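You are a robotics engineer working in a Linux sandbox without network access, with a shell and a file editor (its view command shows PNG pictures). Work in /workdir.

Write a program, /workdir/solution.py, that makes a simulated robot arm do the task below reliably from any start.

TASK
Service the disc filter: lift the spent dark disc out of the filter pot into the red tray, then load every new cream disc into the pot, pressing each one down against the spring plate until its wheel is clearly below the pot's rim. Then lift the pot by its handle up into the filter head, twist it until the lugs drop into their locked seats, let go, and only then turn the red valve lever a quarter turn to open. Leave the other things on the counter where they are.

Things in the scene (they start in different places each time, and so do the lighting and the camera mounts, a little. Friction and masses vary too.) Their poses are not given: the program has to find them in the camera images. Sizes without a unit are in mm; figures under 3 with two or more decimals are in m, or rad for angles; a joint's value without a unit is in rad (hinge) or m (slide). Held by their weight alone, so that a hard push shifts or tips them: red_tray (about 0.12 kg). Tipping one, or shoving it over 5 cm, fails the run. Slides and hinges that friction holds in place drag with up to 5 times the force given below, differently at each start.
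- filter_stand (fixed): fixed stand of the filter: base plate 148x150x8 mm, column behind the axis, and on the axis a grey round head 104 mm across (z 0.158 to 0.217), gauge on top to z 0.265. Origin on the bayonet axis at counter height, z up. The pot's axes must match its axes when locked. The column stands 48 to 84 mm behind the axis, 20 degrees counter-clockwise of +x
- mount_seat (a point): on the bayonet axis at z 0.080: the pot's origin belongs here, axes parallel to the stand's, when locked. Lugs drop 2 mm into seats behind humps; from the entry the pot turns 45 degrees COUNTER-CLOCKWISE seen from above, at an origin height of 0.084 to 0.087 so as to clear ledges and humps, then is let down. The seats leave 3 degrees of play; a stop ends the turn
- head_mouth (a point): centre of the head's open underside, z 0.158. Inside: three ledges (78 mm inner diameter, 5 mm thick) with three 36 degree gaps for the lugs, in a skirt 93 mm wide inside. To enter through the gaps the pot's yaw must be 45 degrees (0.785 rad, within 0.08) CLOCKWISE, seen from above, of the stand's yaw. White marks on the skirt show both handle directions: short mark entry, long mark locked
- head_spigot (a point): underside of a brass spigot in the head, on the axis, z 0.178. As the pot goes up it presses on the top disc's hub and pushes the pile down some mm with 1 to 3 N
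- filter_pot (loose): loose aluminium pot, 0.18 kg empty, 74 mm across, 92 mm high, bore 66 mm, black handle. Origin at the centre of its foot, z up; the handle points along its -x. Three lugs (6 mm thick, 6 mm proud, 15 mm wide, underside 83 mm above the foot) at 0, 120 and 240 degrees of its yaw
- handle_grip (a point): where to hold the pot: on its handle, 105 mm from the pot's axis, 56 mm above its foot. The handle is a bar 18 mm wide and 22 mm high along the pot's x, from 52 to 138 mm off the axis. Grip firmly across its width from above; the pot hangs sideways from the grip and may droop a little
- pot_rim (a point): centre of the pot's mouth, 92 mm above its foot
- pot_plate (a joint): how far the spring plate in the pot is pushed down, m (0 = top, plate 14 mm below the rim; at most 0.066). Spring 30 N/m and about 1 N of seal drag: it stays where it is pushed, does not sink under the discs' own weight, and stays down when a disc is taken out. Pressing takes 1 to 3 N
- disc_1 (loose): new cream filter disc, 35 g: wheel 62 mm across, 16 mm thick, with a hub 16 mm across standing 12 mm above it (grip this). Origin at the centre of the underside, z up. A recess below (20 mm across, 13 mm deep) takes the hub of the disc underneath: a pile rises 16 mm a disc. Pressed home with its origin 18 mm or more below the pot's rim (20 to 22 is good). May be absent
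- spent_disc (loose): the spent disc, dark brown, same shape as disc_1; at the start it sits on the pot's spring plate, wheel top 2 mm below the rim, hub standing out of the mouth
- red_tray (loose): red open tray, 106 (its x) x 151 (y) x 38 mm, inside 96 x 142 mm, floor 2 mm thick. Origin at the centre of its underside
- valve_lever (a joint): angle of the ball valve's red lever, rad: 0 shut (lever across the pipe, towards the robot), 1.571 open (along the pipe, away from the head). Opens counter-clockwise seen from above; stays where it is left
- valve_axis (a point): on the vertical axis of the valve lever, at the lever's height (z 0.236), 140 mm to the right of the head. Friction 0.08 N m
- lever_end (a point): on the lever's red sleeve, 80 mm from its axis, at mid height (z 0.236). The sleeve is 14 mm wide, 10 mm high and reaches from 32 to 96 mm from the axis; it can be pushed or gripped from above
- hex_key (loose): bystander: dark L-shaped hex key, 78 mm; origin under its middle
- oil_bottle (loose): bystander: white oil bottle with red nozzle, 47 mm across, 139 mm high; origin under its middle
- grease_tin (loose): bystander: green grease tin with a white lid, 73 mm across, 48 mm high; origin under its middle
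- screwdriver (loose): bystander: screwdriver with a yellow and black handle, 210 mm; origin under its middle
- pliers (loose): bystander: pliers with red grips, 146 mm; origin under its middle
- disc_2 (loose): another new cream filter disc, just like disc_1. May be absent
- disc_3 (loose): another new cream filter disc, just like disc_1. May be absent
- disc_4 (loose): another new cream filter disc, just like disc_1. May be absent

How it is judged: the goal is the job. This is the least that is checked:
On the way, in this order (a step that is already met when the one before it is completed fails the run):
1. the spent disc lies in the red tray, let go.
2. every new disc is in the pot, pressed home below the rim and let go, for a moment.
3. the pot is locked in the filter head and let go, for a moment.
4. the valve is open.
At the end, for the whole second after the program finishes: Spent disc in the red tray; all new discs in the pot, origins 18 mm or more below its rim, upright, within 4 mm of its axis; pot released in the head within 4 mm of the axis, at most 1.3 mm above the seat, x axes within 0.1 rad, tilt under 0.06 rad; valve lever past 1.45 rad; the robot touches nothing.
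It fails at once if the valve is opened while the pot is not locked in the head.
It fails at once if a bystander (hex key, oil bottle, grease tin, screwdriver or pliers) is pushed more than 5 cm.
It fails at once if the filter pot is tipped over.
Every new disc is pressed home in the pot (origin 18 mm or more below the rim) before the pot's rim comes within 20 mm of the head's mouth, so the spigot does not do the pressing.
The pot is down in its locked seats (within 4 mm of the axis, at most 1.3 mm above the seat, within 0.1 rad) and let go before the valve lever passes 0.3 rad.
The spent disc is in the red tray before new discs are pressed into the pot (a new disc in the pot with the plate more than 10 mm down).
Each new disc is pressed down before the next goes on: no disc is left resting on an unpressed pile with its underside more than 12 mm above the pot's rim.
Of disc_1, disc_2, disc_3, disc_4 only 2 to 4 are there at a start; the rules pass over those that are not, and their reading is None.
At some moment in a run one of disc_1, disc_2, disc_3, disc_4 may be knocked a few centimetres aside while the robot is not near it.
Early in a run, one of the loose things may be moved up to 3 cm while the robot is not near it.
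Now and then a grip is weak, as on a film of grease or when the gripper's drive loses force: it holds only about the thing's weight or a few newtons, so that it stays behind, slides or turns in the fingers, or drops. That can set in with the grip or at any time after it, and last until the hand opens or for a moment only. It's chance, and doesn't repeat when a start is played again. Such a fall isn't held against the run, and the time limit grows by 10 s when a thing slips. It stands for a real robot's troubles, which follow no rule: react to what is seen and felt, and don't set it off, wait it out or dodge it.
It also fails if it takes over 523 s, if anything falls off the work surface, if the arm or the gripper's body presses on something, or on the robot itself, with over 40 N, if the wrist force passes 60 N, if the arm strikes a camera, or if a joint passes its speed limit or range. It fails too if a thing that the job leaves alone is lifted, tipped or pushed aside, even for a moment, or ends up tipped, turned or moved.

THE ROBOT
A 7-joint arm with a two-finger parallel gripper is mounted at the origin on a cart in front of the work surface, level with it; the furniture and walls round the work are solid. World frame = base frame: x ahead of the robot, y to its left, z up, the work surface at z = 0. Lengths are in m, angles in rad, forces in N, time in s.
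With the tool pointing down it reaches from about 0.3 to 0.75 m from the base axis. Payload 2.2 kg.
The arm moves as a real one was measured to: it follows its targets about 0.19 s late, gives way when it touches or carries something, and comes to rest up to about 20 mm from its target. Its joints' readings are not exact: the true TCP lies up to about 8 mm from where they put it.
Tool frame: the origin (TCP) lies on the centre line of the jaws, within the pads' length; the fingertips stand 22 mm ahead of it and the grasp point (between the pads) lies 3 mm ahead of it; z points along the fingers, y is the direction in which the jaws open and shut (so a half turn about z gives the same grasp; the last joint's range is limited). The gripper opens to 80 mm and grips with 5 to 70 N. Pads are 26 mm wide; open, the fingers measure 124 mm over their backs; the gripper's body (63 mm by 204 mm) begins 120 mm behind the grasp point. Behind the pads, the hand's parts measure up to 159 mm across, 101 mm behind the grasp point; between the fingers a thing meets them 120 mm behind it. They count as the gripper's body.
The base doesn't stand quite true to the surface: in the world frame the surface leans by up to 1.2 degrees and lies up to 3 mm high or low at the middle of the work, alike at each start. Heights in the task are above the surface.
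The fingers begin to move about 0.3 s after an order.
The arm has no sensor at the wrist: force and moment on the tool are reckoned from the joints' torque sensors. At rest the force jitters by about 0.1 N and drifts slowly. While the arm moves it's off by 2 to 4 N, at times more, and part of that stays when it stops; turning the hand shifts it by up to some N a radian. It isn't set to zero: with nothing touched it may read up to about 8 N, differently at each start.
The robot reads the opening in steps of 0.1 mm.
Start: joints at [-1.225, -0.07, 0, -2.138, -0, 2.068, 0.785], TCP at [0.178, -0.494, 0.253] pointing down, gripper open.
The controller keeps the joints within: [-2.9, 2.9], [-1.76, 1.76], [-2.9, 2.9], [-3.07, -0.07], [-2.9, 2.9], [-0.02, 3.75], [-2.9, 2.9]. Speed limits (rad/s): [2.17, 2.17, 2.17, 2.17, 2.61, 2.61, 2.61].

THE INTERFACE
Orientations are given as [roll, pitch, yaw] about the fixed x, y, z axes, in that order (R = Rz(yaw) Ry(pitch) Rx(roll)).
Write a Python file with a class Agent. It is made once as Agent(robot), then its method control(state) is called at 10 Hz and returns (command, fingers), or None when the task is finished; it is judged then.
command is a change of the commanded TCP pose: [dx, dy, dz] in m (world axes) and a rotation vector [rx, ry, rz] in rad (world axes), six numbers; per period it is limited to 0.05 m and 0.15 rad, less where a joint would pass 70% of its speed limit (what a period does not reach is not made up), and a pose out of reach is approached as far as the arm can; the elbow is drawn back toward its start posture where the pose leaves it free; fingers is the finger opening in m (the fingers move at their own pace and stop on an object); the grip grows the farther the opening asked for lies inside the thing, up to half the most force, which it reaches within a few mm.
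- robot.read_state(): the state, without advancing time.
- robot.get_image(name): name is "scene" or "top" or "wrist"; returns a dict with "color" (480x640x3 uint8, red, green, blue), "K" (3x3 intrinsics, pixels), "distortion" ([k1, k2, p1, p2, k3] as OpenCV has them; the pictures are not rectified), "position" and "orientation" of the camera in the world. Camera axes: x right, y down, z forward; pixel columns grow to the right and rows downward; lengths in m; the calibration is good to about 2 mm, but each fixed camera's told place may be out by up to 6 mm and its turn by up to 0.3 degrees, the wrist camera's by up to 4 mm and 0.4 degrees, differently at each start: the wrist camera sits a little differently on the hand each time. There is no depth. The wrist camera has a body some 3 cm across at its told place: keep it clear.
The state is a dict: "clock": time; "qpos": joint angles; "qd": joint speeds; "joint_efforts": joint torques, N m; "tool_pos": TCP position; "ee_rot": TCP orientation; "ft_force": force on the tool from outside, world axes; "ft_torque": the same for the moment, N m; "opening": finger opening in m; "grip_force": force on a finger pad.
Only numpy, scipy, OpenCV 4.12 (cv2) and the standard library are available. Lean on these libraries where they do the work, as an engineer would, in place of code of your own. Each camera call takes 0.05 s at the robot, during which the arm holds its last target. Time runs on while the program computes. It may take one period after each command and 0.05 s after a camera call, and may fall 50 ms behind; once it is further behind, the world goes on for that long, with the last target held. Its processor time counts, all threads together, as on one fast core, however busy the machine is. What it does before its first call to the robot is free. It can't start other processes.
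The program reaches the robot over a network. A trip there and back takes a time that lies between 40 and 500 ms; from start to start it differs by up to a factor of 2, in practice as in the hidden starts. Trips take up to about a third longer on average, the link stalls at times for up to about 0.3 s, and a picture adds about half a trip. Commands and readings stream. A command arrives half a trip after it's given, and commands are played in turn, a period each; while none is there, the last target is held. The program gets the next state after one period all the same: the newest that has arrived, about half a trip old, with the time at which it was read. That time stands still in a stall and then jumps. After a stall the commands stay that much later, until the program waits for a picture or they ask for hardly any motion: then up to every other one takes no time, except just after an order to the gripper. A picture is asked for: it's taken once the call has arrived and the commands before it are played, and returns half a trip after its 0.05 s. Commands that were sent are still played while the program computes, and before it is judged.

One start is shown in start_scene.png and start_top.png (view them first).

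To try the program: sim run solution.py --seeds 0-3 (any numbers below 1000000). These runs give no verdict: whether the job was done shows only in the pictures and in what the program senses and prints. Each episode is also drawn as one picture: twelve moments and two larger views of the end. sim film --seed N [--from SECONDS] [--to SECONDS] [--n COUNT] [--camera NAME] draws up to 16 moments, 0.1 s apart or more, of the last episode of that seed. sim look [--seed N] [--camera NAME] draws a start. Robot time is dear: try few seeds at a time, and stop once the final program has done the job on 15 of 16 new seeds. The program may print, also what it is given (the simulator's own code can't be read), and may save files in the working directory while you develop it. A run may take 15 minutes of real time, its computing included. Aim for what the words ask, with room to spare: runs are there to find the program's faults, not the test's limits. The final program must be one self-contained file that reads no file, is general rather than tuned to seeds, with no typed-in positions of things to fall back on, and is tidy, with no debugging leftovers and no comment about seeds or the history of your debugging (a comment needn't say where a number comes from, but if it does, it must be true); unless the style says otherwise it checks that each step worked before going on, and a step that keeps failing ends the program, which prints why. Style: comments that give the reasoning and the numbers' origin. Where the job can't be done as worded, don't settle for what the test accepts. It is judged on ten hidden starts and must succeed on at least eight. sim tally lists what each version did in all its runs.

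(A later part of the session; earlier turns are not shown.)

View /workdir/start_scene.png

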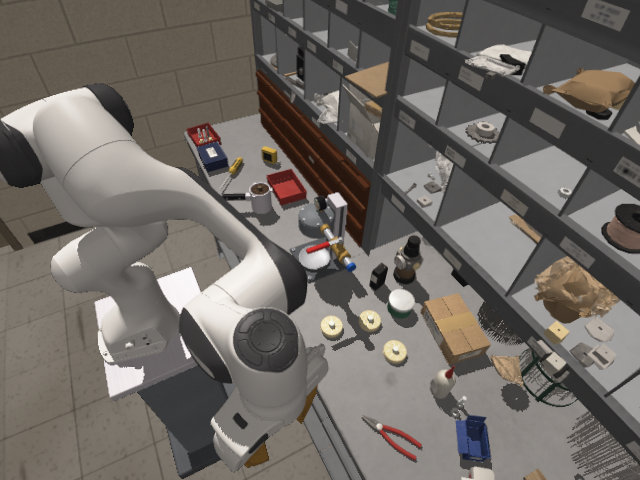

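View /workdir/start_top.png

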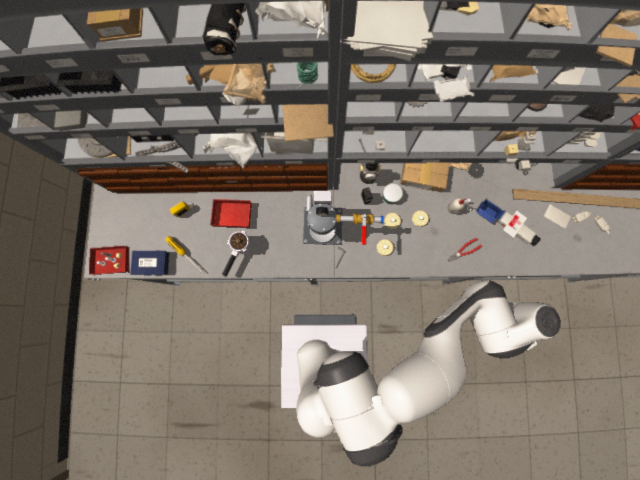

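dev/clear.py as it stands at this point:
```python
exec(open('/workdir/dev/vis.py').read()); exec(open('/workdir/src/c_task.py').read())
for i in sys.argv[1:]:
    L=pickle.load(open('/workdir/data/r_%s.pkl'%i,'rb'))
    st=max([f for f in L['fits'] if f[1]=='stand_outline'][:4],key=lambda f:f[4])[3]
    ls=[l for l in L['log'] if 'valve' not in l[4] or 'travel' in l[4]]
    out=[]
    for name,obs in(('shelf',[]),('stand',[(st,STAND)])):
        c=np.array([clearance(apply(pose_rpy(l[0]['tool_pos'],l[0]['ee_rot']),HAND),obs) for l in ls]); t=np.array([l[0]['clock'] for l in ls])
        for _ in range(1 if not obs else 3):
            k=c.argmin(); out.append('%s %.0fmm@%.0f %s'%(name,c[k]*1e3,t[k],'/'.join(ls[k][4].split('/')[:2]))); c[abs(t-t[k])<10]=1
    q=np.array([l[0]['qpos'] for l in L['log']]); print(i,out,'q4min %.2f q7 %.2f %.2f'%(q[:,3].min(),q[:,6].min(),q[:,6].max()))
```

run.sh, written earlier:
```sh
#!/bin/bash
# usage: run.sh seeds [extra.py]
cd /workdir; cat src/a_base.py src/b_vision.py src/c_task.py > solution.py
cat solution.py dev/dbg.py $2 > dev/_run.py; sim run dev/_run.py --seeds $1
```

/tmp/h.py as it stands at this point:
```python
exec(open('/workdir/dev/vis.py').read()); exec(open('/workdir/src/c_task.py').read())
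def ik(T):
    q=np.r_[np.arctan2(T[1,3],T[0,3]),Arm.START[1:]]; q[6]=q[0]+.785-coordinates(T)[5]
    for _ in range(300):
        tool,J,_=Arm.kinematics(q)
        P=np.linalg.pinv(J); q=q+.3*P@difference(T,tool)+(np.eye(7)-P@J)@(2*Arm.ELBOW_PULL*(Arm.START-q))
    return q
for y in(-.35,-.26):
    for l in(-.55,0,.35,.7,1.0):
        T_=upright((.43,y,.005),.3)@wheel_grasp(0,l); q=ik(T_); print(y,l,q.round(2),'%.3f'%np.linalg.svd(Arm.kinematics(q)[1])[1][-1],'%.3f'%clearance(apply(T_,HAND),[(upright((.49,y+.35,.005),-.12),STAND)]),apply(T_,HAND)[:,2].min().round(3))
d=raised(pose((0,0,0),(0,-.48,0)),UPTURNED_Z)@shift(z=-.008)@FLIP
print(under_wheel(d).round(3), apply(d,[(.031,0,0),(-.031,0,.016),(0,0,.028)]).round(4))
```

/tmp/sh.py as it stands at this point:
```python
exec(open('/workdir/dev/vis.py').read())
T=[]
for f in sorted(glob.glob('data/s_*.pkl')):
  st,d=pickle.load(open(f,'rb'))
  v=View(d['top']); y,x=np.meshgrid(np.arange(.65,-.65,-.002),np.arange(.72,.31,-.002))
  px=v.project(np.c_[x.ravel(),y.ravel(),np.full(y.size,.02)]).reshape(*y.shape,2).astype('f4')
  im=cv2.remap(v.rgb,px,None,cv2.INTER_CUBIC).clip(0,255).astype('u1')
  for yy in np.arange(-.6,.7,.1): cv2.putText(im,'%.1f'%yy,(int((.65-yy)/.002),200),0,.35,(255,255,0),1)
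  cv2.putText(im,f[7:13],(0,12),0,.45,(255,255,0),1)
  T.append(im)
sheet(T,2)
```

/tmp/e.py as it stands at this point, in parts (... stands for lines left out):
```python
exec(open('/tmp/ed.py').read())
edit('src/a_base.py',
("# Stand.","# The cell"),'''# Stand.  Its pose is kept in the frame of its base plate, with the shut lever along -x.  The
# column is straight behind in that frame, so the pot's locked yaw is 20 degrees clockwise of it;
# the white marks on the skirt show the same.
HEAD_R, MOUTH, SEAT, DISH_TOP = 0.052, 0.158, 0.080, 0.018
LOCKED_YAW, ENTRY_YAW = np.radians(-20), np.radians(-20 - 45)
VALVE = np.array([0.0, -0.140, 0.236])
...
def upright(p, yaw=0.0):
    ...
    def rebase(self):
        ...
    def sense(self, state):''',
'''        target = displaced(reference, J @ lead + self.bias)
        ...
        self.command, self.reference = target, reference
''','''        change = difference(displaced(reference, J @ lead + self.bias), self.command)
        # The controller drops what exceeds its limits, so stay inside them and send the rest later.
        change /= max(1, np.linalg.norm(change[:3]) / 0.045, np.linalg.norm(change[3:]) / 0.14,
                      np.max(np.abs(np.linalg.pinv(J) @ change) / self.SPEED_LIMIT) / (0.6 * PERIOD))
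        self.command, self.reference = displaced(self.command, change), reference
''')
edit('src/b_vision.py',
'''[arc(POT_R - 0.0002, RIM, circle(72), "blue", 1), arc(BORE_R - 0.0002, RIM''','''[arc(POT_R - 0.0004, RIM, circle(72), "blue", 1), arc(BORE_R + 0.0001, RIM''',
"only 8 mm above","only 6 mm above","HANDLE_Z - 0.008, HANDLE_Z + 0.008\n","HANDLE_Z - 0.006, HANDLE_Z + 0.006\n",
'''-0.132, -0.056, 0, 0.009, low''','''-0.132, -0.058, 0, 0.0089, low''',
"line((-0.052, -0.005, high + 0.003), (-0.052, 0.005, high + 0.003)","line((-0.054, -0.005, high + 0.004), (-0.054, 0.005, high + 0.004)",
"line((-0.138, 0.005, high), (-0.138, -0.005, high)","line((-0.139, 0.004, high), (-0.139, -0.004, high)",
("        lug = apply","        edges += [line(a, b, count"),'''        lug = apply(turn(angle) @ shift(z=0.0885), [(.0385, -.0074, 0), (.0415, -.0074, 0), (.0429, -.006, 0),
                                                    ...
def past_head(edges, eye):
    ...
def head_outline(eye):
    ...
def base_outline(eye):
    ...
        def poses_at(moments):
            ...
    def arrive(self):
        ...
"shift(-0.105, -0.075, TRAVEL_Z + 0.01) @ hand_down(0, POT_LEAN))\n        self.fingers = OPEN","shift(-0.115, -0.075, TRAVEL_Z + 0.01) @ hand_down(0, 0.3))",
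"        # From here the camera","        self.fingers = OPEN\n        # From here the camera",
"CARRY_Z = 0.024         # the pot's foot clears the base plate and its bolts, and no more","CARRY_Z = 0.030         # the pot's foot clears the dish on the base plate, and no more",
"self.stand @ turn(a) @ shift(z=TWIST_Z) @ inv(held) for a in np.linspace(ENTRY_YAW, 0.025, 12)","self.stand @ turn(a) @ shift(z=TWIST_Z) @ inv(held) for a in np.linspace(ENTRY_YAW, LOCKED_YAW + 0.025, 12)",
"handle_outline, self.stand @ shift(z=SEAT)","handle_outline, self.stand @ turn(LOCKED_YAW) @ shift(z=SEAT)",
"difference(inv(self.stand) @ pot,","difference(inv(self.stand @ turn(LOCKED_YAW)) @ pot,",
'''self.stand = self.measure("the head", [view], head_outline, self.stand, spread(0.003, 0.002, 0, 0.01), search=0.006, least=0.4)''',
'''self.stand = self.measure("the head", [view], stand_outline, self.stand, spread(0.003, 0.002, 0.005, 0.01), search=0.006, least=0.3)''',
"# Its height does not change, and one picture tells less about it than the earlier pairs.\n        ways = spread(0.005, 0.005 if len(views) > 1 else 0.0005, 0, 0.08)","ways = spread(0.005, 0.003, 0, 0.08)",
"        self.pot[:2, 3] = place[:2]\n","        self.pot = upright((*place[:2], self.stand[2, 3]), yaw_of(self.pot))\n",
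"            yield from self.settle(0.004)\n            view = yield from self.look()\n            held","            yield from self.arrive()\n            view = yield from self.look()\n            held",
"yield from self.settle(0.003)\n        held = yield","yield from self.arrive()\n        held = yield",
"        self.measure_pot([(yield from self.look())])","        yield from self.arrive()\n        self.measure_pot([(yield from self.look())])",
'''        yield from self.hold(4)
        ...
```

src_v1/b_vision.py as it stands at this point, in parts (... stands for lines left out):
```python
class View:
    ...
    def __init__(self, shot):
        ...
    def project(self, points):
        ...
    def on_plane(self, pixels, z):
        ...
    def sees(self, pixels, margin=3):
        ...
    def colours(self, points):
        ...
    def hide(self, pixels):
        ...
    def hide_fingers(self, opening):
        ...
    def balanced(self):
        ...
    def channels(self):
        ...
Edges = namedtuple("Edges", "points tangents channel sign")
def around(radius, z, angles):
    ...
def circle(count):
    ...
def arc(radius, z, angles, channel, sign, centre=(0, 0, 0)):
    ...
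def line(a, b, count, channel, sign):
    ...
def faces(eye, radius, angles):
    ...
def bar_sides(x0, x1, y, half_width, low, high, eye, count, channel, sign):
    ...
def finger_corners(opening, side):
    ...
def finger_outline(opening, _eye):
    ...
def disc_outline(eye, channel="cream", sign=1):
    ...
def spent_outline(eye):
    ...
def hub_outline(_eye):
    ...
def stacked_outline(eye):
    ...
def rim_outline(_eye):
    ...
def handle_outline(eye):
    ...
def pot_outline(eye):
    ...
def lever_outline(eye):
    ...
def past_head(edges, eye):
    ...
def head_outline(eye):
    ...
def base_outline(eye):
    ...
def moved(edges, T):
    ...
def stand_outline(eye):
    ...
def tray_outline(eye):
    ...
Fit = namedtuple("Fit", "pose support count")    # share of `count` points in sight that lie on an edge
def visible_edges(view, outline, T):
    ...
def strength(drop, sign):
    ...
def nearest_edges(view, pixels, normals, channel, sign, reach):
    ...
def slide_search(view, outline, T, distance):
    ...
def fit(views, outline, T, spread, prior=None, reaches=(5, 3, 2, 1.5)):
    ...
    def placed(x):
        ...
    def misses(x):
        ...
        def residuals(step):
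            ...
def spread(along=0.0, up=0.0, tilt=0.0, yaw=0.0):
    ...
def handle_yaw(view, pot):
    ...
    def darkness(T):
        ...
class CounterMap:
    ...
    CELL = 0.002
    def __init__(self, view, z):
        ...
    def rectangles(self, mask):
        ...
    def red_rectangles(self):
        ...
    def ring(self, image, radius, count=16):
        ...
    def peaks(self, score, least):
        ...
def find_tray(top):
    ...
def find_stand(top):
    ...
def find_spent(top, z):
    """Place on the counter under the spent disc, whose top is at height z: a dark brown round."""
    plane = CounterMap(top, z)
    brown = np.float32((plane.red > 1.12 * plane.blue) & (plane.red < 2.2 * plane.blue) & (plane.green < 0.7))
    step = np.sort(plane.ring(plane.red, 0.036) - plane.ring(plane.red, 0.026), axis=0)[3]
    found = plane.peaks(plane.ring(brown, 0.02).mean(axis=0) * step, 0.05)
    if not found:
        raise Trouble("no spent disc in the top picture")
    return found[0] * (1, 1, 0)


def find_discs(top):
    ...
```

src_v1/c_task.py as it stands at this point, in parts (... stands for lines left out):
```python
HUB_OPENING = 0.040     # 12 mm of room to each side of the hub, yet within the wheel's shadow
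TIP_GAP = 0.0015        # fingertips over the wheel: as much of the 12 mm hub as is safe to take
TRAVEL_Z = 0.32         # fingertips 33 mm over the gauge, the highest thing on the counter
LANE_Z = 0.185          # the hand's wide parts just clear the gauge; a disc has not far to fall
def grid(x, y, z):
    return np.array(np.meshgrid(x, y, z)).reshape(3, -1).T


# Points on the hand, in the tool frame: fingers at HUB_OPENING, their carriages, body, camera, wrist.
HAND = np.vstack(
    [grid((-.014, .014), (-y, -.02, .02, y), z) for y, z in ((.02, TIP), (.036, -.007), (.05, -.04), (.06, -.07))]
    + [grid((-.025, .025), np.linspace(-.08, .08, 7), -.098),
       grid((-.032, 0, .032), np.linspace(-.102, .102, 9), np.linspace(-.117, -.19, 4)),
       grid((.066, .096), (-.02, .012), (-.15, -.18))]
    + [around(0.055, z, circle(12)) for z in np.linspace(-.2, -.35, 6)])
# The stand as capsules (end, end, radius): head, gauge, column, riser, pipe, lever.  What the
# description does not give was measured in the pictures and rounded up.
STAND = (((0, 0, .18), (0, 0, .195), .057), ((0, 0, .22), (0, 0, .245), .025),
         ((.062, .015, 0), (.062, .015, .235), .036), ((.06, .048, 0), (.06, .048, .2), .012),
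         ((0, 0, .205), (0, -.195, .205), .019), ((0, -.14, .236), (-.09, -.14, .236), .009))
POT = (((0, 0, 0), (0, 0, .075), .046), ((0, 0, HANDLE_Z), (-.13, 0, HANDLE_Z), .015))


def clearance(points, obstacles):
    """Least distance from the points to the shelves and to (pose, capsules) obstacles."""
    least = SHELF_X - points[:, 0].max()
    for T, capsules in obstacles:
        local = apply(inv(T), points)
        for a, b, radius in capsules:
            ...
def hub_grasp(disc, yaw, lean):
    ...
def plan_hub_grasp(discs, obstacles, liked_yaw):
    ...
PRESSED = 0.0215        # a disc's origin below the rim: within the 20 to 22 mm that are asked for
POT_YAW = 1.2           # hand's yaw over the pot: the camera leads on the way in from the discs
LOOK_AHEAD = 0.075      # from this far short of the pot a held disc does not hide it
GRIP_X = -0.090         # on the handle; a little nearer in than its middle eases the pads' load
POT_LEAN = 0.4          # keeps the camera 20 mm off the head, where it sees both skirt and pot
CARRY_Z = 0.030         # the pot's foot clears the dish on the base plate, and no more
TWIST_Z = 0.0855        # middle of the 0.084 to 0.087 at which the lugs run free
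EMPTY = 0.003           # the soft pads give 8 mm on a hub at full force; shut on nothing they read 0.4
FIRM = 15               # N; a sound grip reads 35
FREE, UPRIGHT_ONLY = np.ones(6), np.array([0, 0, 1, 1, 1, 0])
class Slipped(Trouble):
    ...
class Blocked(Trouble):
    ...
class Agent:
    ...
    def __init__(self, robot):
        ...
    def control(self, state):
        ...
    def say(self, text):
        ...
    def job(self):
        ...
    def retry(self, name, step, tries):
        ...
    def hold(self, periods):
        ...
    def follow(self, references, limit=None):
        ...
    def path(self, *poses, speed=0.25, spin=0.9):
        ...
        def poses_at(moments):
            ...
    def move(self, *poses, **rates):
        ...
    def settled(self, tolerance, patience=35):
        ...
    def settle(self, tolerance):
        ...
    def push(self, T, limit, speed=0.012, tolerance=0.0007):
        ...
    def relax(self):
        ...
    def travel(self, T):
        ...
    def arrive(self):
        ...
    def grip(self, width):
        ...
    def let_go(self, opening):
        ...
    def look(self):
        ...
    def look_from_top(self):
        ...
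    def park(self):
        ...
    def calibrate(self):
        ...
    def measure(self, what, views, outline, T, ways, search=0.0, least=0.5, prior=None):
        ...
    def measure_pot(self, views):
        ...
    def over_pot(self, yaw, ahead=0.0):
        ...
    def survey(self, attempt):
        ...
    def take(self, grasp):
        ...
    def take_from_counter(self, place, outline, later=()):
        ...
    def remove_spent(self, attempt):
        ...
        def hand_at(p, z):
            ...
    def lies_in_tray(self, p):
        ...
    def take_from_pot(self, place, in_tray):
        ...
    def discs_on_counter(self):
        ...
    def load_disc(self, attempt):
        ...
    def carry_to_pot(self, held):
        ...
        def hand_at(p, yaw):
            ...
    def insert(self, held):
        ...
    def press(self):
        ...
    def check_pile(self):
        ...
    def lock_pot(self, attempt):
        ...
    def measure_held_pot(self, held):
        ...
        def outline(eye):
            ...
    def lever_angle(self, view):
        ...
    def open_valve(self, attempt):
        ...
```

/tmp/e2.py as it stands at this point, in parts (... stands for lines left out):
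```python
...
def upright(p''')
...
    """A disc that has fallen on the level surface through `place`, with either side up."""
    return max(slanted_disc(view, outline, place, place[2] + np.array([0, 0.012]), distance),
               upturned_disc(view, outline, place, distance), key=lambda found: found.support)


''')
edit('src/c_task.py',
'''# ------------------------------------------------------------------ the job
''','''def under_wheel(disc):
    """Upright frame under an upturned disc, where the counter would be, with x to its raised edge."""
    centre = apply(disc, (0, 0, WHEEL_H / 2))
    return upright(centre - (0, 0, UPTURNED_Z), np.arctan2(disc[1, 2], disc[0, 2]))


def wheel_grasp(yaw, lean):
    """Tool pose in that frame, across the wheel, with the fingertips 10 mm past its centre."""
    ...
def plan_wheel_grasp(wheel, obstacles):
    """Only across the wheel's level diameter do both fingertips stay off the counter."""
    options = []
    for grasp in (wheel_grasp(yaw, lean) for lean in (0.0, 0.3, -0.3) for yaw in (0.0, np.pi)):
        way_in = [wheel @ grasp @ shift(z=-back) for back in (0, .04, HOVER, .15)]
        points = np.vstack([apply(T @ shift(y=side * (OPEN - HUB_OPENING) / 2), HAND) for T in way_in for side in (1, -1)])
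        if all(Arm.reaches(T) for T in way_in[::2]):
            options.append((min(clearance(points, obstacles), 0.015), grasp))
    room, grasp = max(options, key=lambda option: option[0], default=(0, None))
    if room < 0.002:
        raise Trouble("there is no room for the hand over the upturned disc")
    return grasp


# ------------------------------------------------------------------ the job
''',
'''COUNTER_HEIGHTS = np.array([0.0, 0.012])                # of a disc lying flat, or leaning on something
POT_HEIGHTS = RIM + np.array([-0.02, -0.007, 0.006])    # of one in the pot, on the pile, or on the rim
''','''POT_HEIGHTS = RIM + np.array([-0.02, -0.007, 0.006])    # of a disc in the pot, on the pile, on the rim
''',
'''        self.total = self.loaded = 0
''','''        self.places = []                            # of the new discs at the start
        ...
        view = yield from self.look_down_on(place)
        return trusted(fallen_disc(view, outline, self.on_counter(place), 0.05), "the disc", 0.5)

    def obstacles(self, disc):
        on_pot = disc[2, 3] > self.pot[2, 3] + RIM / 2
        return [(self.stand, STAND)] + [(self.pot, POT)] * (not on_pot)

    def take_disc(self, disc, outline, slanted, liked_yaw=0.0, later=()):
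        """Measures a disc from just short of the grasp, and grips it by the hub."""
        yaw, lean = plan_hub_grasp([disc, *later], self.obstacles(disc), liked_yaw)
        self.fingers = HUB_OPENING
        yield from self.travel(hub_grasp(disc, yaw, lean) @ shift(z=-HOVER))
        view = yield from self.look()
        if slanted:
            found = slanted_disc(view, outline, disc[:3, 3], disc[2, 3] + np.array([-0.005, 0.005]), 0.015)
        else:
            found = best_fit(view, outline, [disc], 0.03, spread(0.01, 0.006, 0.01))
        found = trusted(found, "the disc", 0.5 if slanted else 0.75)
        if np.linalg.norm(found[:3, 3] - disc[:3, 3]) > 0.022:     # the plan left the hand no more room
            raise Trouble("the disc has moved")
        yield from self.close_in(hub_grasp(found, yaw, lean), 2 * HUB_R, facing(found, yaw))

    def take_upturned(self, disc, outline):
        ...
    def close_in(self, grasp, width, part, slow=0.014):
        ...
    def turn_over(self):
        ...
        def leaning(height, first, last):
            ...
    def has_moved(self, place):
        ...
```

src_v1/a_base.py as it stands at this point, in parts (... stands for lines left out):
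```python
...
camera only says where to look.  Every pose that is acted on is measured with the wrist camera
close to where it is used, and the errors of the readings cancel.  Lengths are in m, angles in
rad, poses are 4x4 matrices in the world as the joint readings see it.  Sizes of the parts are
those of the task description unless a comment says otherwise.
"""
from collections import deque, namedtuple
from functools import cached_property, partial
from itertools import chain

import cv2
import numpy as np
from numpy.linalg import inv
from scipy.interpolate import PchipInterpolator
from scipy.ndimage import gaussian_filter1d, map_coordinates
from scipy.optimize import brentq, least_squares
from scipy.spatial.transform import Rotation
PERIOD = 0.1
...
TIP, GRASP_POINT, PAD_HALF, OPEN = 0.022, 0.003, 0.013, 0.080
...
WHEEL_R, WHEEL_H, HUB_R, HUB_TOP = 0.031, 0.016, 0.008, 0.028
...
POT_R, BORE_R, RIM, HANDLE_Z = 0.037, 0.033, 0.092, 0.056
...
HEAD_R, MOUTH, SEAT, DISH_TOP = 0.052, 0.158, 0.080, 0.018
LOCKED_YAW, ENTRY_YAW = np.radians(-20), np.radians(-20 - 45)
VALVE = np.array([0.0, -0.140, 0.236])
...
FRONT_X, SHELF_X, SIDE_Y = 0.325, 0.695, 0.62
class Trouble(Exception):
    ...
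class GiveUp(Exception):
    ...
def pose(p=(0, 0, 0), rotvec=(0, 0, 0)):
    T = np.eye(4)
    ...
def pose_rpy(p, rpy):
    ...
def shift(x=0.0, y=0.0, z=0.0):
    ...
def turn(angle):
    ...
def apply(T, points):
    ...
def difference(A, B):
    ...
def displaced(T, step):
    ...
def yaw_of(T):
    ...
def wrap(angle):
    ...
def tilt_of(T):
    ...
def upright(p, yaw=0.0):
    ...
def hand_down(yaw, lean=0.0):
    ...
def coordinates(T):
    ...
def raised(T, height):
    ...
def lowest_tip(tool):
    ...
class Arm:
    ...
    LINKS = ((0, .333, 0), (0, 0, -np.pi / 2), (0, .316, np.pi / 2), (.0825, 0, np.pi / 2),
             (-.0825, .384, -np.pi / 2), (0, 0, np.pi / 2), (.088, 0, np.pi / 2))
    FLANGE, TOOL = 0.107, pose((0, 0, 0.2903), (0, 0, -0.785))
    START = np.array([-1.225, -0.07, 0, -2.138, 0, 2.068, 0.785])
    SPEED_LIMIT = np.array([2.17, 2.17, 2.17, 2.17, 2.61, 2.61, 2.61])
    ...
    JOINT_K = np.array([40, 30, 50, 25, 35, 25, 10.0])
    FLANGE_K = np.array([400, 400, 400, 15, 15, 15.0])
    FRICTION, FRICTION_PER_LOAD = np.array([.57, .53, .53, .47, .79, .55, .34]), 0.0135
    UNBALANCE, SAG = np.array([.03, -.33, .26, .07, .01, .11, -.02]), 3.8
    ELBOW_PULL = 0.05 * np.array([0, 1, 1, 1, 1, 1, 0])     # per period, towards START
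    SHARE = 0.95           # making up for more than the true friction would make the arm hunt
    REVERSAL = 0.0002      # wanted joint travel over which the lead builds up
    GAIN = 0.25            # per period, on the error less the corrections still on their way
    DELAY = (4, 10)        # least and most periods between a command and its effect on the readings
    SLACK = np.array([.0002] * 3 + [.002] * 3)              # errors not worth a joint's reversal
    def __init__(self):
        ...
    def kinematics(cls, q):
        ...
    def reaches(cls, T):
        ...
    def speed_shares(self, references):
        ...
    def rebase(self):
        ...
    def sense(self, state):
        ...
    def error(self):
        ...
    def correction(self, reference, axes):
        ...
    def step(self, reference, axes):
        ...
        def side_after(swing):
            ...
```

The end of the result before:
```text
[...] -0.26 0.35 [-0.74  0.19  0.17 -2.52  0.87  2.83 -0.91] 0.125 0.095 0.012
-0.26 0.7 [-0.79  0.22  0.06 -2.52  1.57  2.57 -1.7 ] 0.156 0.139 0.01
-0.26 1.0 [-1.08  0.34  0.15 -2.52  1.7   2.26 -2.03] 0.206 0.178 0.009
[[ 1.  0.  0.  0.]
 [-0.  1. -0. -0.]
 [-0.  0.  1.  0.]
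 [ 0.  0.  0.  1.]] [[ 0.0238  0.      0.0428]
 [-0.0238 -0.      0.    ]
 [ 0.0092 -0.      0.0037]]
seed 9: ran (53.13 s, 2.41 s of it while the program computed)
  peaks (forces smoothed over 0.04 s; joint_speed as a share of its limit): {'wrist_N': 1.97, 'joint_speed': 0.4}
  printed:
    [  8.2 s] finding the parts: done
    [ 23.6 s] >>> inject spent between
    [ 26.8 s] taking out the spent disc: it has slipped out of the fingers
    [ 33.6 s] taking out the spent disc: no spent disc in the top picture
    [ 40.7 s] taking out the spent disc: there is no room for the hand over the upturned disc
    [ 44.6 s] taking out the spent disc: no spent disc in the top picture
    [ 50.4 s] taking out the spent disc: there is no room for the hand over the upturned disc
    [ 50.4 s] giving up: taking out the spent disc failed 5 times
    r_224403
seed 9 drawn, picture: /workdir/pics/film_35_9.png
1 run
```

```bash
cd /workdir && cat > /tmp/h.py <<'E'
exec(open('/workdir/dev/vis.py').read()); exec(open('/workdir/src/c_task.py').read())
L,V=load('224403'); T=[]
def sc(top,z):
    plane = CounterMap(top, z)
    brown = np.float32((plane.red > 1.12 * plane.blue) & (plane.red < 2.2 * plane.blue) & (plane.green < 0.7))
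    step = np.sort(plane.ring(plane.red, 0.036) - plane.ring(plane.red, 0.026), axis=0)[3]
    s=cv2.GaussianBlur((plane.ring(brown, 0.02).mean(axis=0) * step).astype('f4'),(0,0),.8); P=plane.peaks(s,.005)[:3]
    return [(p[:2].round(3).tolist(),round(float(s[tuple(((p-plane.points[0,0])[:2]/.002).round().astype(int))]),3)) for p in P]
for v in V:
    if v.tool is None and v.camera[2,3]>1:
        print(v.t,sc(v,RIM),sc(v,.03),sep='\n   '); T.append(cv2.resize(v.rgb[180:300,170:330].astype('u1'),(640,480),interpolation=cv2.INTER_CUBIC))
    elif v.t>30: T.append(v.rgb.astype('u1'))
sheet(T[1:3],2)
for f in sorted(glob.glob('data/s_*.pkl')): print(sc(View(pickle.load(open(f,'rb'))[1]['top']),RIM))
E
python3 /tmp/h.py;  python3 dev/show.py 224403 list 38 42 | cut -c1-120
```

View /tmp/a.png

```text
0.0667
   [([0.431, 0.32], 0.327), ([0.677, 0.588], 0.015), ([0.647, -0.416], 0.009)]
   [([0.441, 0.332], 0.313), ([0.587, 0.562], 0.011), ([0.665, -0.434], 0.012)]
33.625
   [([0.481, 0.274], 0.064), ([0.645, -0.42], 0.011), ([0.677, 0.588], 0.011)]
   [([0.491, 0.286], 0.048), ([0.587, 0.562], 0.014), ([0.663, -0.442], 0.01)]
35.2667
   [([0.481, 0.276], 0.07), ([0.677, 0.588], 0.014), ([0.675, -0.17], 0.012)]
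   [([0.493, 0.288], 0.045), ([0.649, -0.17], 0.012), ([0.585, 0.564], 0.012)]
44.5583
   [([0.481, 0.272], 0.066), ([0.677, 0.59], 0.013), ([0.675, -0.168], 0.011)]
   [([0.491, 0.286], 0.044), ([0.585, 0.562], 0.015), ([0.647, -0.168], 0.011)]
46.1833
   [([0.481, 0.274], 0.068), ([0.677, 0.588], 0.014), ([0.645, -0.42], 0.01)]
   [([0.491, 0.286], 0.059), ([0.585, 0.562], 0.013), ([0.665, -0.44], 0.009)]
[([0.431, 0.318], 0.311), ([0.673, -0.168], 0.014), ([0.677, 0.59], 0.015)]
[([0.427, 0.318], 0.295), ([0.669, 0.588], 0.01), ([0.685, -0.038], 0.009)]
[([0.439, 0.334], 0.415), ([0.663, 0.592], 0.01), ([0.683, -0.028], 0.007)]
[([0.425, 0.36], 0.382), ([0.623, -0.16], 0.016), ([0.685, -0.038], 0.015)]
[([0.455, 0.33], 0.411), ([0.629, -0.418], 0.015), ([0.379, -0.562], 0.015)]
[([0.441, 0.364], 0.311), ([0.669, 0.59], 0.06), ([0.667, 0.16], 0.014)]
[([0.463, 0.354], 0.451), ([0.671, 0.59], 0.012), ([0.685, -0.034], 0.011)]
[([0.453, 0.29], 0.33), ([0.669, 0.588], 0.045), ([0.669, -0.002], 0.018)]
[([0.433, 0.32], 0.405), ([0.581, 0.516], 0.017), ([0.677, 0.59], 0.017)]
[([0.441, 0.36], 0.511), ([0.671, 0.588], 0.058), ([0.667, 0.01], 0.028)]
[([0.443, 0.29], 0.433), ([0.665, 0.59], 0.009), ([0.635, -0.406], 0.006)]
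[([0.451, 0.356], 0.505), ([0.675, 0.588], 0.011), ([0.689, -0.036], 0.009)]
[([0.467, 0.362], 0.443), ([0.681, 0.588], 0.092), ([0.681, 0.302], 0.019)]
[([0.459, 0.32], 0.401), ([0.687, -0.036], 0.012), ([0.669, 0.588], 0.007)]
[([0.455, 0.286], 0.407), ([0.687, -0.042], 0.011)]
[([0.457, 0.326], 0.376), ([0.575, -0.488], 0.008), ([0.663, 0.586], 0.007)]
 40.7 spent_outline    [499.1 287.5  21.3] [ 0.516 -0.015 -0.008] d [0.6 0.2 2.8] 0.66 122
 40.7 spent_outline    [499.  280.3  17.7] [-0.544  0.001 -0.   ] d [ 0.4 -0.5 -0.8] 0.64 122
 40.7 spent_outline    [499.1 284.2  17.7] [-0.034 -0.006  0.   ] d [ 0.6 -0.4 -0.8] 0.54 122
 40.7 spent_outline    [500.9 283.2  16.4] [-0.062 -0.22   0.013] d [ 0.6  0.5 -2.1] 0.57 122
 40.7 spent_outline    [498.9 279.6  35.2] [-2.627 -0.009 -0.005] d [ 0.4 -0.3  0.2] 0.89 122
 40.7 spent_outline    [499.5 279.6  34.7] [-2.644  0.072 -0.014] d [-0.5 -0.6 -0.3] 0.93 122
 40.7 spent_outline    [498.5 279.7  34.4] [-2.638 -0.083  0.008] d [ 1.3 -0.5 -0.7] 0.87 122
 40.7 spent_outline    [498.9 288.6  32.7] [ 2.6    0.002 -0.001] d [ 0.4  0.4 -2.3] 0.67 122
```

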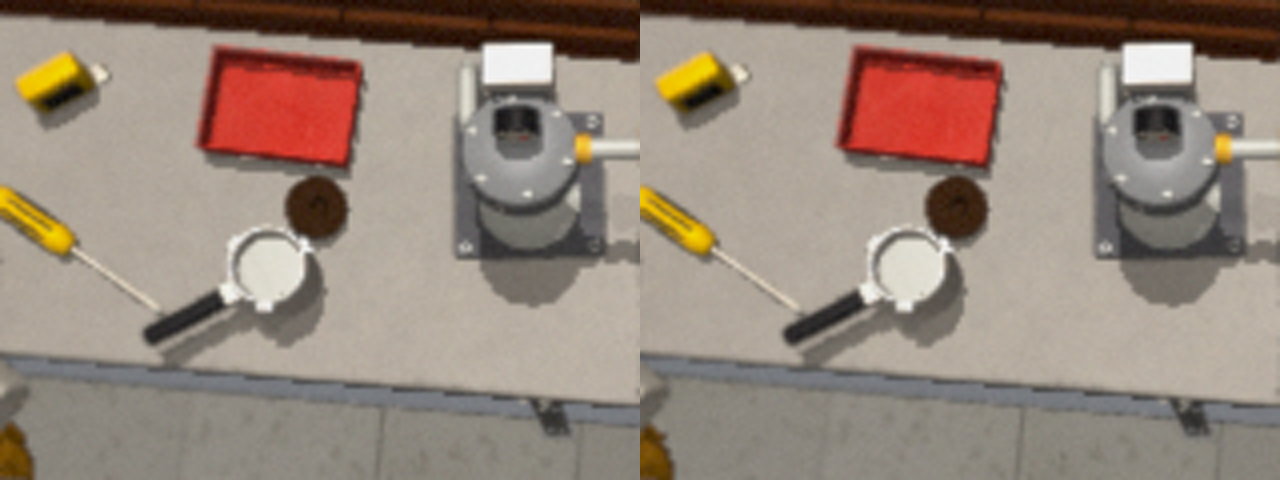

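```bash
cd /workdir && cat > /tmp/e2.py <<'E'
exec(open('/tmp/ed.py').read())
edit('src/b_vision.py','(plane.red < 2.2 * plane.blue)','(plane.red < 2.4 * plane.green)',
'''    found = plane.peaks(plane.ring(brown, 0.02).mean(axis=0) * step, 0.05)
''','''    before_drawers = plane.points[..., 0] < SHELF_X - WHEEL_R - 0.01        # they are brown too
    found = plane.peaks(plane.ring(brown, 0.02).mean(axis=0) * step * before_drawers, 0.04)
''')
edit('src/c_task.py',
'''(-.13, 0, HANDLE_Z), .015))
''','''(-.13, 0, HANDLE_Z), .015))
TRAY = tuple(((x, y, .026), (sx * x, -sx * y, .026), .012) for x, y in ((.042, .065), (-.042, -.065)) for sx in (1, -1))
''',
('    """Only across the wheel','        way_in = [wheel'),
'''    """The level diameter is best.  Within 0.9 rad of it the lower fingertip still gets 6 mm of the
    wheel, and stays off the counter."""
    options = []
    for lean, askew, half_turn in product((0.0, 0.3, -0.3), (0.0, 0.45, -0.45, 0.9, -0.9), (0.0, np.pi)):
        grasp = wheel_grasp(askew + half_turn, lean)
''',
('        if all(Arm.reaches(T) for T in way_in[::2]):\n            options','\n\n# ------------------------------------------------------------------ the job'),
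'''        options.append((min(clearance(points, obstacles), 0.012), grasp, way_in))
    for room, grasp, way_in in sorted(options, key=lambda option: -option[0]):
        if room > 0.002 and all(Arm.reaches(T) for T in way_in[::2]):
            return grasp
    raise Trouble("there is no room for the hand over the upturned disc")
''',
('        on_pot = disc[2, 3] >','    def take_disc'),
'''        """What the hand must keep clear of: everything but what the disc lies on."""
        on_pot = disc[2, 3] > self.pot[2, 3] + RIM * 0.7
        on_tray = np.all(np.abs(apply(inv(self.tray), disc[:3, 3])[:2]) < (0.053, 0.075))
        return [(self.stand, STAND)] + [(self.pot, POT)] * (not on_pot) + [(self.tray, TRAY)] * (not on_tray)

''',
'plan_hub_grasp([disc, *later], self.obstacles(disc), liked_yaw)','plan_hub_grasp([disc, *later], self.obstacles(disc), liked_yaw)',
)
edit('src/a_base.py','import chain','import chain, product')
E
python3 /tmp/e2.py
sed -i 's/(plane.red < 2.2 \* plane.blue)/(plane.red < 2.4 * plane.green)/; s/mean(axis=0) \* step)/mean(axis=0) * step*(plane.points[...,0]<.654))/' /tmp/h.py; cat >> /tmp/h.py <<'E'
print(TRAY)
tray=upright((.6,.333,.006),-.025); pot=upright((.427,.311,.006),-.99); st=[f for f in L['fits'] if f[1]=='stand_outline'][0][3]
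d=max([f for f in L['fits'] if 40<f[0]<41],key=lambda f:f[4])[3]; t=time.time()
print(coordinates(under_wheel(d)@plan_wheel_grasp(under_wheel(d),[(st,STAND),(pot,POT),(tray,TRAY)])),time.time()-t)
d=upright((.5,.28,.006))
print(plan_hub_grasp([d,raised(tray,.002)],[(st,STAND),(pot,POT),(tray,TRAY)],np.pi),plan_hub_grasp([d,raised(tray,.002)],[(st,STAND),(pot,POT)],np.pi))
E
python3 /tmp/h.py
```

```text
0.0667
   [([0.431, 0.32], 0.327), ([0.573, 0.528], 0.019), ([0.647, -0.416], 0.009)]
   [([0.441, 0.332], 0.313), ([0.589, 0.554], 0.033)]
33.625
   [([0.485, 0.276], 0.366), ([0.573, 0.528], 0.022), ([0.645, -0.42], 0.011)]
   [([0.497, 0.29], 0.333), ([0.589, 0.554], 0.038)]
35.2667
   [([0.485, 0.276], 0.37), ([0.573, 0.53], 0.02), ([0.645, -0.42], 0.009)]
   [([0.497, 0.29], 0.334), ([0.589, 0.554], 0.038), ([0.649, -0.17], 0.012)]
44.5583
   [([0.485, 0.276], 0.362), ([0.571, 0.534], 0.019), ([0.645, -0.426], 0.007)]
   [([0.497, 0.29], 0.331), ([0.587, 0.56], 0.034), ([0.647, -0.168], 0.011)]
46.1833
   [([0.485, 0.276], 0.372), ([0.573, 0.53], 0.02), ([0.645, -0.42], 0.01)]
   [([0.497, 0.29], 0.334), ([0.589, 0.554], 0.038)]
[([0.431, 0.318], 0.311), ([0.571, 0.534], 0.018), ([0.645, -0.416], 0.008)]
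[([0.427, 0.318], 0.295), ([0.627, -0.162], 0.01)]
[([0.439, 0.334], 0.482)]
[([0.425, 0.36], 0.382), ([0.623, -0.16], 0.016), ([0.593, -0.484], 0.009)]
[([0.455, 0.33], 0.471), ([0.629, -0.418], 0.015), ([0.379, -0.562], 0.016)]
[([0.441, 0.364], 0.311)]
[([0.463, 0.354], 0.451)]
[([0.453, 0.29], 0.33), ([0.563, 0.522], 0.009)]
[([0.433, 0.32], 0.405), ([0.581, 0.516], 0.039), ([0.627, -0.17], 0.017)]
[([0.441, 0.36], 0.511), ([0.625, -0.156], 0.008)]
[([0.443, 0.29], 0.467), ([0.635, -0.406], 0.006), ([0.625, -0.15], 0.007)]
[([0.451, 0.356], 0.505)]
[([0.467, 0.362], 0.443), ([0.567, 0.524], 0.008)]
[([0.459, 0.32], 0.403), ([0.625, -0.16], 0.008), ([0.583, -0.48], 0.008)]
[([0.455, 0.286], 0.407)]
[([0.457, 0.326], 0.376), ([0.575, -0.488], 0.008)]
(((0.042, 0.065, 0.026), (0.042, -0.065, 0.026), 0.012), ((0.042, 0.065, 0.026), (-0.042, 0.065, 0.026), 0.012), ((-0.042, -0.065, 0.026), (-0.042, 0.065, 0.026), 0.012), ((-0.042, -0.065, 0.026), (0.042, -0.065, 0.026), 0.012))
[0.499  0.2834 0.0397 3.1416 0.     2.5886] 0.03957080841064453
(np.float64(2.8797932657906435), -0.15) (np.float64(2.8797932657906435), -0.15)
```

```bash
cd /workdir && dev/run.sh 9 /tmp/xa.py 2>&1; python3 dev/clear.py 224403
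```

```text
seed 9: ran (143.72 s, 4.73 s of it while the program computed)
  peaks (forces smoothed over 0.04 s; joint_speed as a share of its limit): {'wrist_N': 2.92, 'joint_speed': 0.43}
  printed:
    [  8.2 s] finding the parts: done
    [ 23.6 s] >>> inject spent between
    [ 26.8 s] taking out the spent disc: it has slipped out of the fingers
    [ 65.6 s] taking out the spent disc: the spent disc is not in the tray
    [ 90.4 s] taking out the spent disc: the fingers closed to 0.4 mm
    [115.0 s] taking out the spent disc: the fingers closed to 0.4 mm
    [139.2 s] taking out the spent disc: the fingers closed to 0.4 mm
    [141.5 s] giving up: taking out the spent disc failed 5 times
    r_224403
seed 9 drawn, picture: /workdir/pics/film_36_9.png
1 run
224403 ['shelf -27mm@65 remove_spent/put_in_tray', 'stand -27mm@65 remove_spent/put_in_tray', 'stand 15mm@101 remove_spent/search_counter', 'stand 15mm@125 remove_spent/search_counter'] q4min -2.60 q7 -1.82 1.40
```

```bash
cd /workdir && python3 dev/show.py 224403 list 38 92 | cut -c1-120 | awk '$(NF-1)>0.7';  python3 dev/show.py 224403 log 44 66 8 | cut -c1-150; python3 dev/show.py 224403 views 38 90
```

View /tmp/a.png

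```text
 44.8 spent_outline    [498.1 277.8  34.6] [-2.622  0.141  0.021] d [-0.8 -0.6 -0.4] 0.84 122
 44.8 spent_outline    [498.1 277.8  34.1] [-2.618  0.103  0.057] d [ 1.2 -0.6 -0.9] 0.84 122
 44.8 spent_outline    [498.4 277.9  34.2] [-2.64   0.177 -0.013] d [-2.2 -1.1 -0.8] 0.86 122
 58.5 tray_outline     [600.6 331.9   5.8] [-0.     0.    -0.032] d [ 0.2  0.2 -0.7] 1.00 65
 65.6 spent_outline    [599.5 341.   21.9] [ 0.148 -0.371 -0.023] d [-0.8  0.2  2.1] 0.79 122
 65.6 spent_outline    [600.1 338.5  21.6] [-0.176 -0.471  0.04 ] d [-0.1  0.   1.8] 0.76 122
 65.6 spent_outline    [597.9 340.2  20.9] [ 0.06  -0.203 -0.012] d [ 0.1 -0.6  1.1] 0.80 122
 65.6 spent_outline    [596.6 339.6  20.7] [-0.008 -0.013  0.   ] d [ 0.  -0.1  0.9] 0.75 122
 65.6 spent_outline    [593.3 340.9  35.9] [ 2.969 -0.419  0.04 ] d [ 0.3 -0.3 -0.4] 0.80 122
 65.6 spent_outline    [593.8 338.4  36.5] [-2.937 -0.363 -0.027] d [ 0.7 -0.   0.2] 0.78 122
 65.6 spent_outline    [593.8 337.2  35.9] [-2.808 -0.341 -0.063] d [-0.   0.6 -0.4] 0.80 122
 65.6 spent_outline    [593.6 342.   36.2] [ 2.848 -0.363  0.071] d [-0.3 -0.5 -0.1] 0.76 122
 77.3 spent_outline    [597.4 337.   24.6] [-0.01  -0.042  0.   ] d [1.3 0.  6.2] 0.90 122
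 77.3 spent_outline    [597.4 337.5  24.9] [ 0.026 -0.043 -0.005] d [ 0.4 -1.2  6.5] 0.90 122
 77.3 spent_outline    [597.9 336.5  24.7] [-0.042 -0.075  0.002] d [-0.9  0.6  6.3] 0.87 122
 77.3 spent_outline    [595.8 337.5  25.3] [0.036 0.085 0.003] d [ 0.6 -0.3  6.8] 0.77 122
 77.3 spent_outline    [600.2 337.   38.1] [3.129 0.399 0.001] d [-0.5  0.1  3.1] 0.73 122
 77.3 spent_outline    [599.3 339.3  37.3] [ 2.839  0.283 -0.042] d [-0.4 -0.2  2.3] 0.72 122
 77.3 spent_outline    [599.1 334.4  38.1] [-2.85   0.263  0.035] d [-0.5  0.1  3.1] 0.75 122
 77.3 spent_outline    [593.5 336.9  38.8] [ 3.14  -0.402 -0.   ] d [1.  0.1 3.8] 0.81 122
 45.0 [497.7 279.5 124.3] e [0.4 0.3 8.6] [ 2 -1 -1] b [-0.1  0.4  0.9] F [-4.5 -1.9 -4. ] 80.0 0 pturned/close_in/move/follow
 45.8 [497.2 281.7  74.3] e [-0.1 -2.  45. ] [ 2 -2 -1] b [-0.1  0.3  0.3] F [-5.9 -2.5  0. ] 80.0 0 pturned/close_in/move/follow
 46.6 [497.2 281.7  74.3] e [-0.6 -0.5 -0.7] [ 0 -1 -1] b [0.1 0.4 0.4] F [-6.3 -1.9 -0.6] 80.0 0 urned/close_in/settle/follow
 47.4 [497.2 281.7  62.6] e [ 0.4  0.1 11.7] [ 1 -3 -1] b [-0.   0.5  0.7] F [-6.3 -2.  -1.5] 80.0 0 pturned/close_in/push/follow
 48.2 [497.2 281.7  47.1] e [-0.1 -0.2 15.2] [ 0 -1 -2] b [-0.1  0.5  0.7] F [-5.6 -2.  -0.5] 80.0 0 pturned/close_in/push/follow
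 49.0 [497.2 281.7  39.3] e [-0.1 -0.2  7.3] [ 0 -1 -2] b [-0.1  0.5  0.7] F [-7.3 -3.  -1.1] 80.0 0 pturned/close_in/push/follow
 49.8 [497.2 281.7  39.3] e [-0.3 -0.1  0.9] [ 0  0 -2] b [0.  0.6 0.4] F [-7.1 -2.3 -1.3] 80.0 0 ed/close_in/grip/hold/follow
 50.6 [497.2 281.7  39.3] e [-0.2 -0.   0.9] [ 1 -1 -2] b [ 0.   0.6 -0. ] F [-7.5 -2.  -1.3] 78.3 0 ed/close_in/grip/hold/follow
 51.4 [497.2 281.7  42.7] e [ 0.8  0.1 -2.1] [ 1 -2 -2] b [-0.4  0.6 -0.8] F [-7.8 -2.6 -1.4] 53.4 35 pent/put_in_tray/move/follow
 52.2 [497.3 281.7  85.2] e [ -0.1   0.4 -42.1] [ 1  0 -1] b [-0.5  0.6 -1. ] F [-6.9 -2.7 -3.8] 53.3 35 pent/put_in_tray/move/follow
 53.0 [497.2 281.7 131.2] e [ -2.    0.2 -43.9] [ 3  2 -1] b [-0.5  0.6 -1. ] F [-6.2 -2.7 -5.3] 53.3 35 pent/put_in_tray/move/follow
 53.8 [497.2 281.7 179.1] e [  0.7   1.8 -46.3] [ 4  2 -1] b [-0.5  0.6 -1. ] F [-5.3 -2.5 -5.4] 53.3 35 t_in_tray/travel/move/follow
 54.6 [470.  294.2 320. ] e [  28.1  -10.4 -127.4] [  1   7 -75] b [-0.5  0.6 -1. ] F [-7.8 -1.9 -5. ] 53.3 35 t_in_tray/travel/move/follow
 55.4 [583.6 336.7 320. ] e [-122.7  -27.1   -0.2] [   6    4 -199] b [-0.5  0.6 -1. ] F [-5.8 -4.  -3. ] 53.3 35 t_in_tray/travel/move/follow
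 56.2 [598.9 338.2 176.4] e [-14.8  -5.4 140.7] [  7  -5 -13] b [-0.5  0.6 -1. ] F [-6.  -2.8 -1.7] 53.3 35 t_in_tray/travel/move/follow
 57.0 [598.9 338.2 154.2] e [-2.4 -1.   7.3] [ 1  5 -3] b [-0.5  0.6 -1. ] F [-5.4 -2.2 -2.3] 53.3 35 /travel/arrive/settle/follow
 58.6 [599.1 337.6 148.4] e [1.1 1.7 5.9] [ 3  0 -2] b [0.3 0.6 0.7] F [-6.1 -2.6 -2. ] 53.3 35 pent/put_in_tray/move/follow
 59.4 [601.3 332.2  96.2] e [-2.6  5.6 46.9] [ 2  1 -3] b [-0.2  0.4  0.7] F [-5.9 -1.6 -0.8] 53.3 35 pent/put_in_tray/move/follow
 60.2 [601.3 332.2  73.6] e [-0.9  0.4 21. ] [ 1  2 -3] b [-0.2  0.4  0.7] F [-6.2 -1.9 -1.9] 53.3 35 pent/put_in_tray/push/follow
 61.0 [601.3 332.2  48. ] e [-1.2  0.1 22.9] [ 1  2 -3] b [-0.2  0.4  0.7] F [-6.6 -2.5 -0.6] 53.3 35 pent/put_in_tray/push/follow
 61.8 [601.3 332.2  47.2] e [-1.2  0.   0.6] [ 1  2 -3] b [0.5 0.4 0.8] F [-4.2 -3.4 -1.4] 53.3 35 pent/put_in_tray/push/follow
 62.6 [601.3 332.2  47.2] e [-0.2  0.6  0.5] [ 2  0 -3] b [0.6 0.2 0.6] F [-4.6 -3.3 -2.6] 53.3 35 /back_off/let_go/hold/follow
 63.4 [601.3 332.2  65.4] e [  0.    0.7 -17.7] [ 2 -1 -2] b [ 0.  -0.1 -0. ] F [-5.  -3.1 -2.3] 77.3 0 in_tray/back_off/move/follow
 64.2 [601.1 332.1 136.3] e [  0.5   0.8 -69.4] [ 1  0 -1] b [ 0.  -0.1 -0. ] F [-5.9 -3.  -4.6] 77.3 0 in_tray/back_off/move/follow
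```

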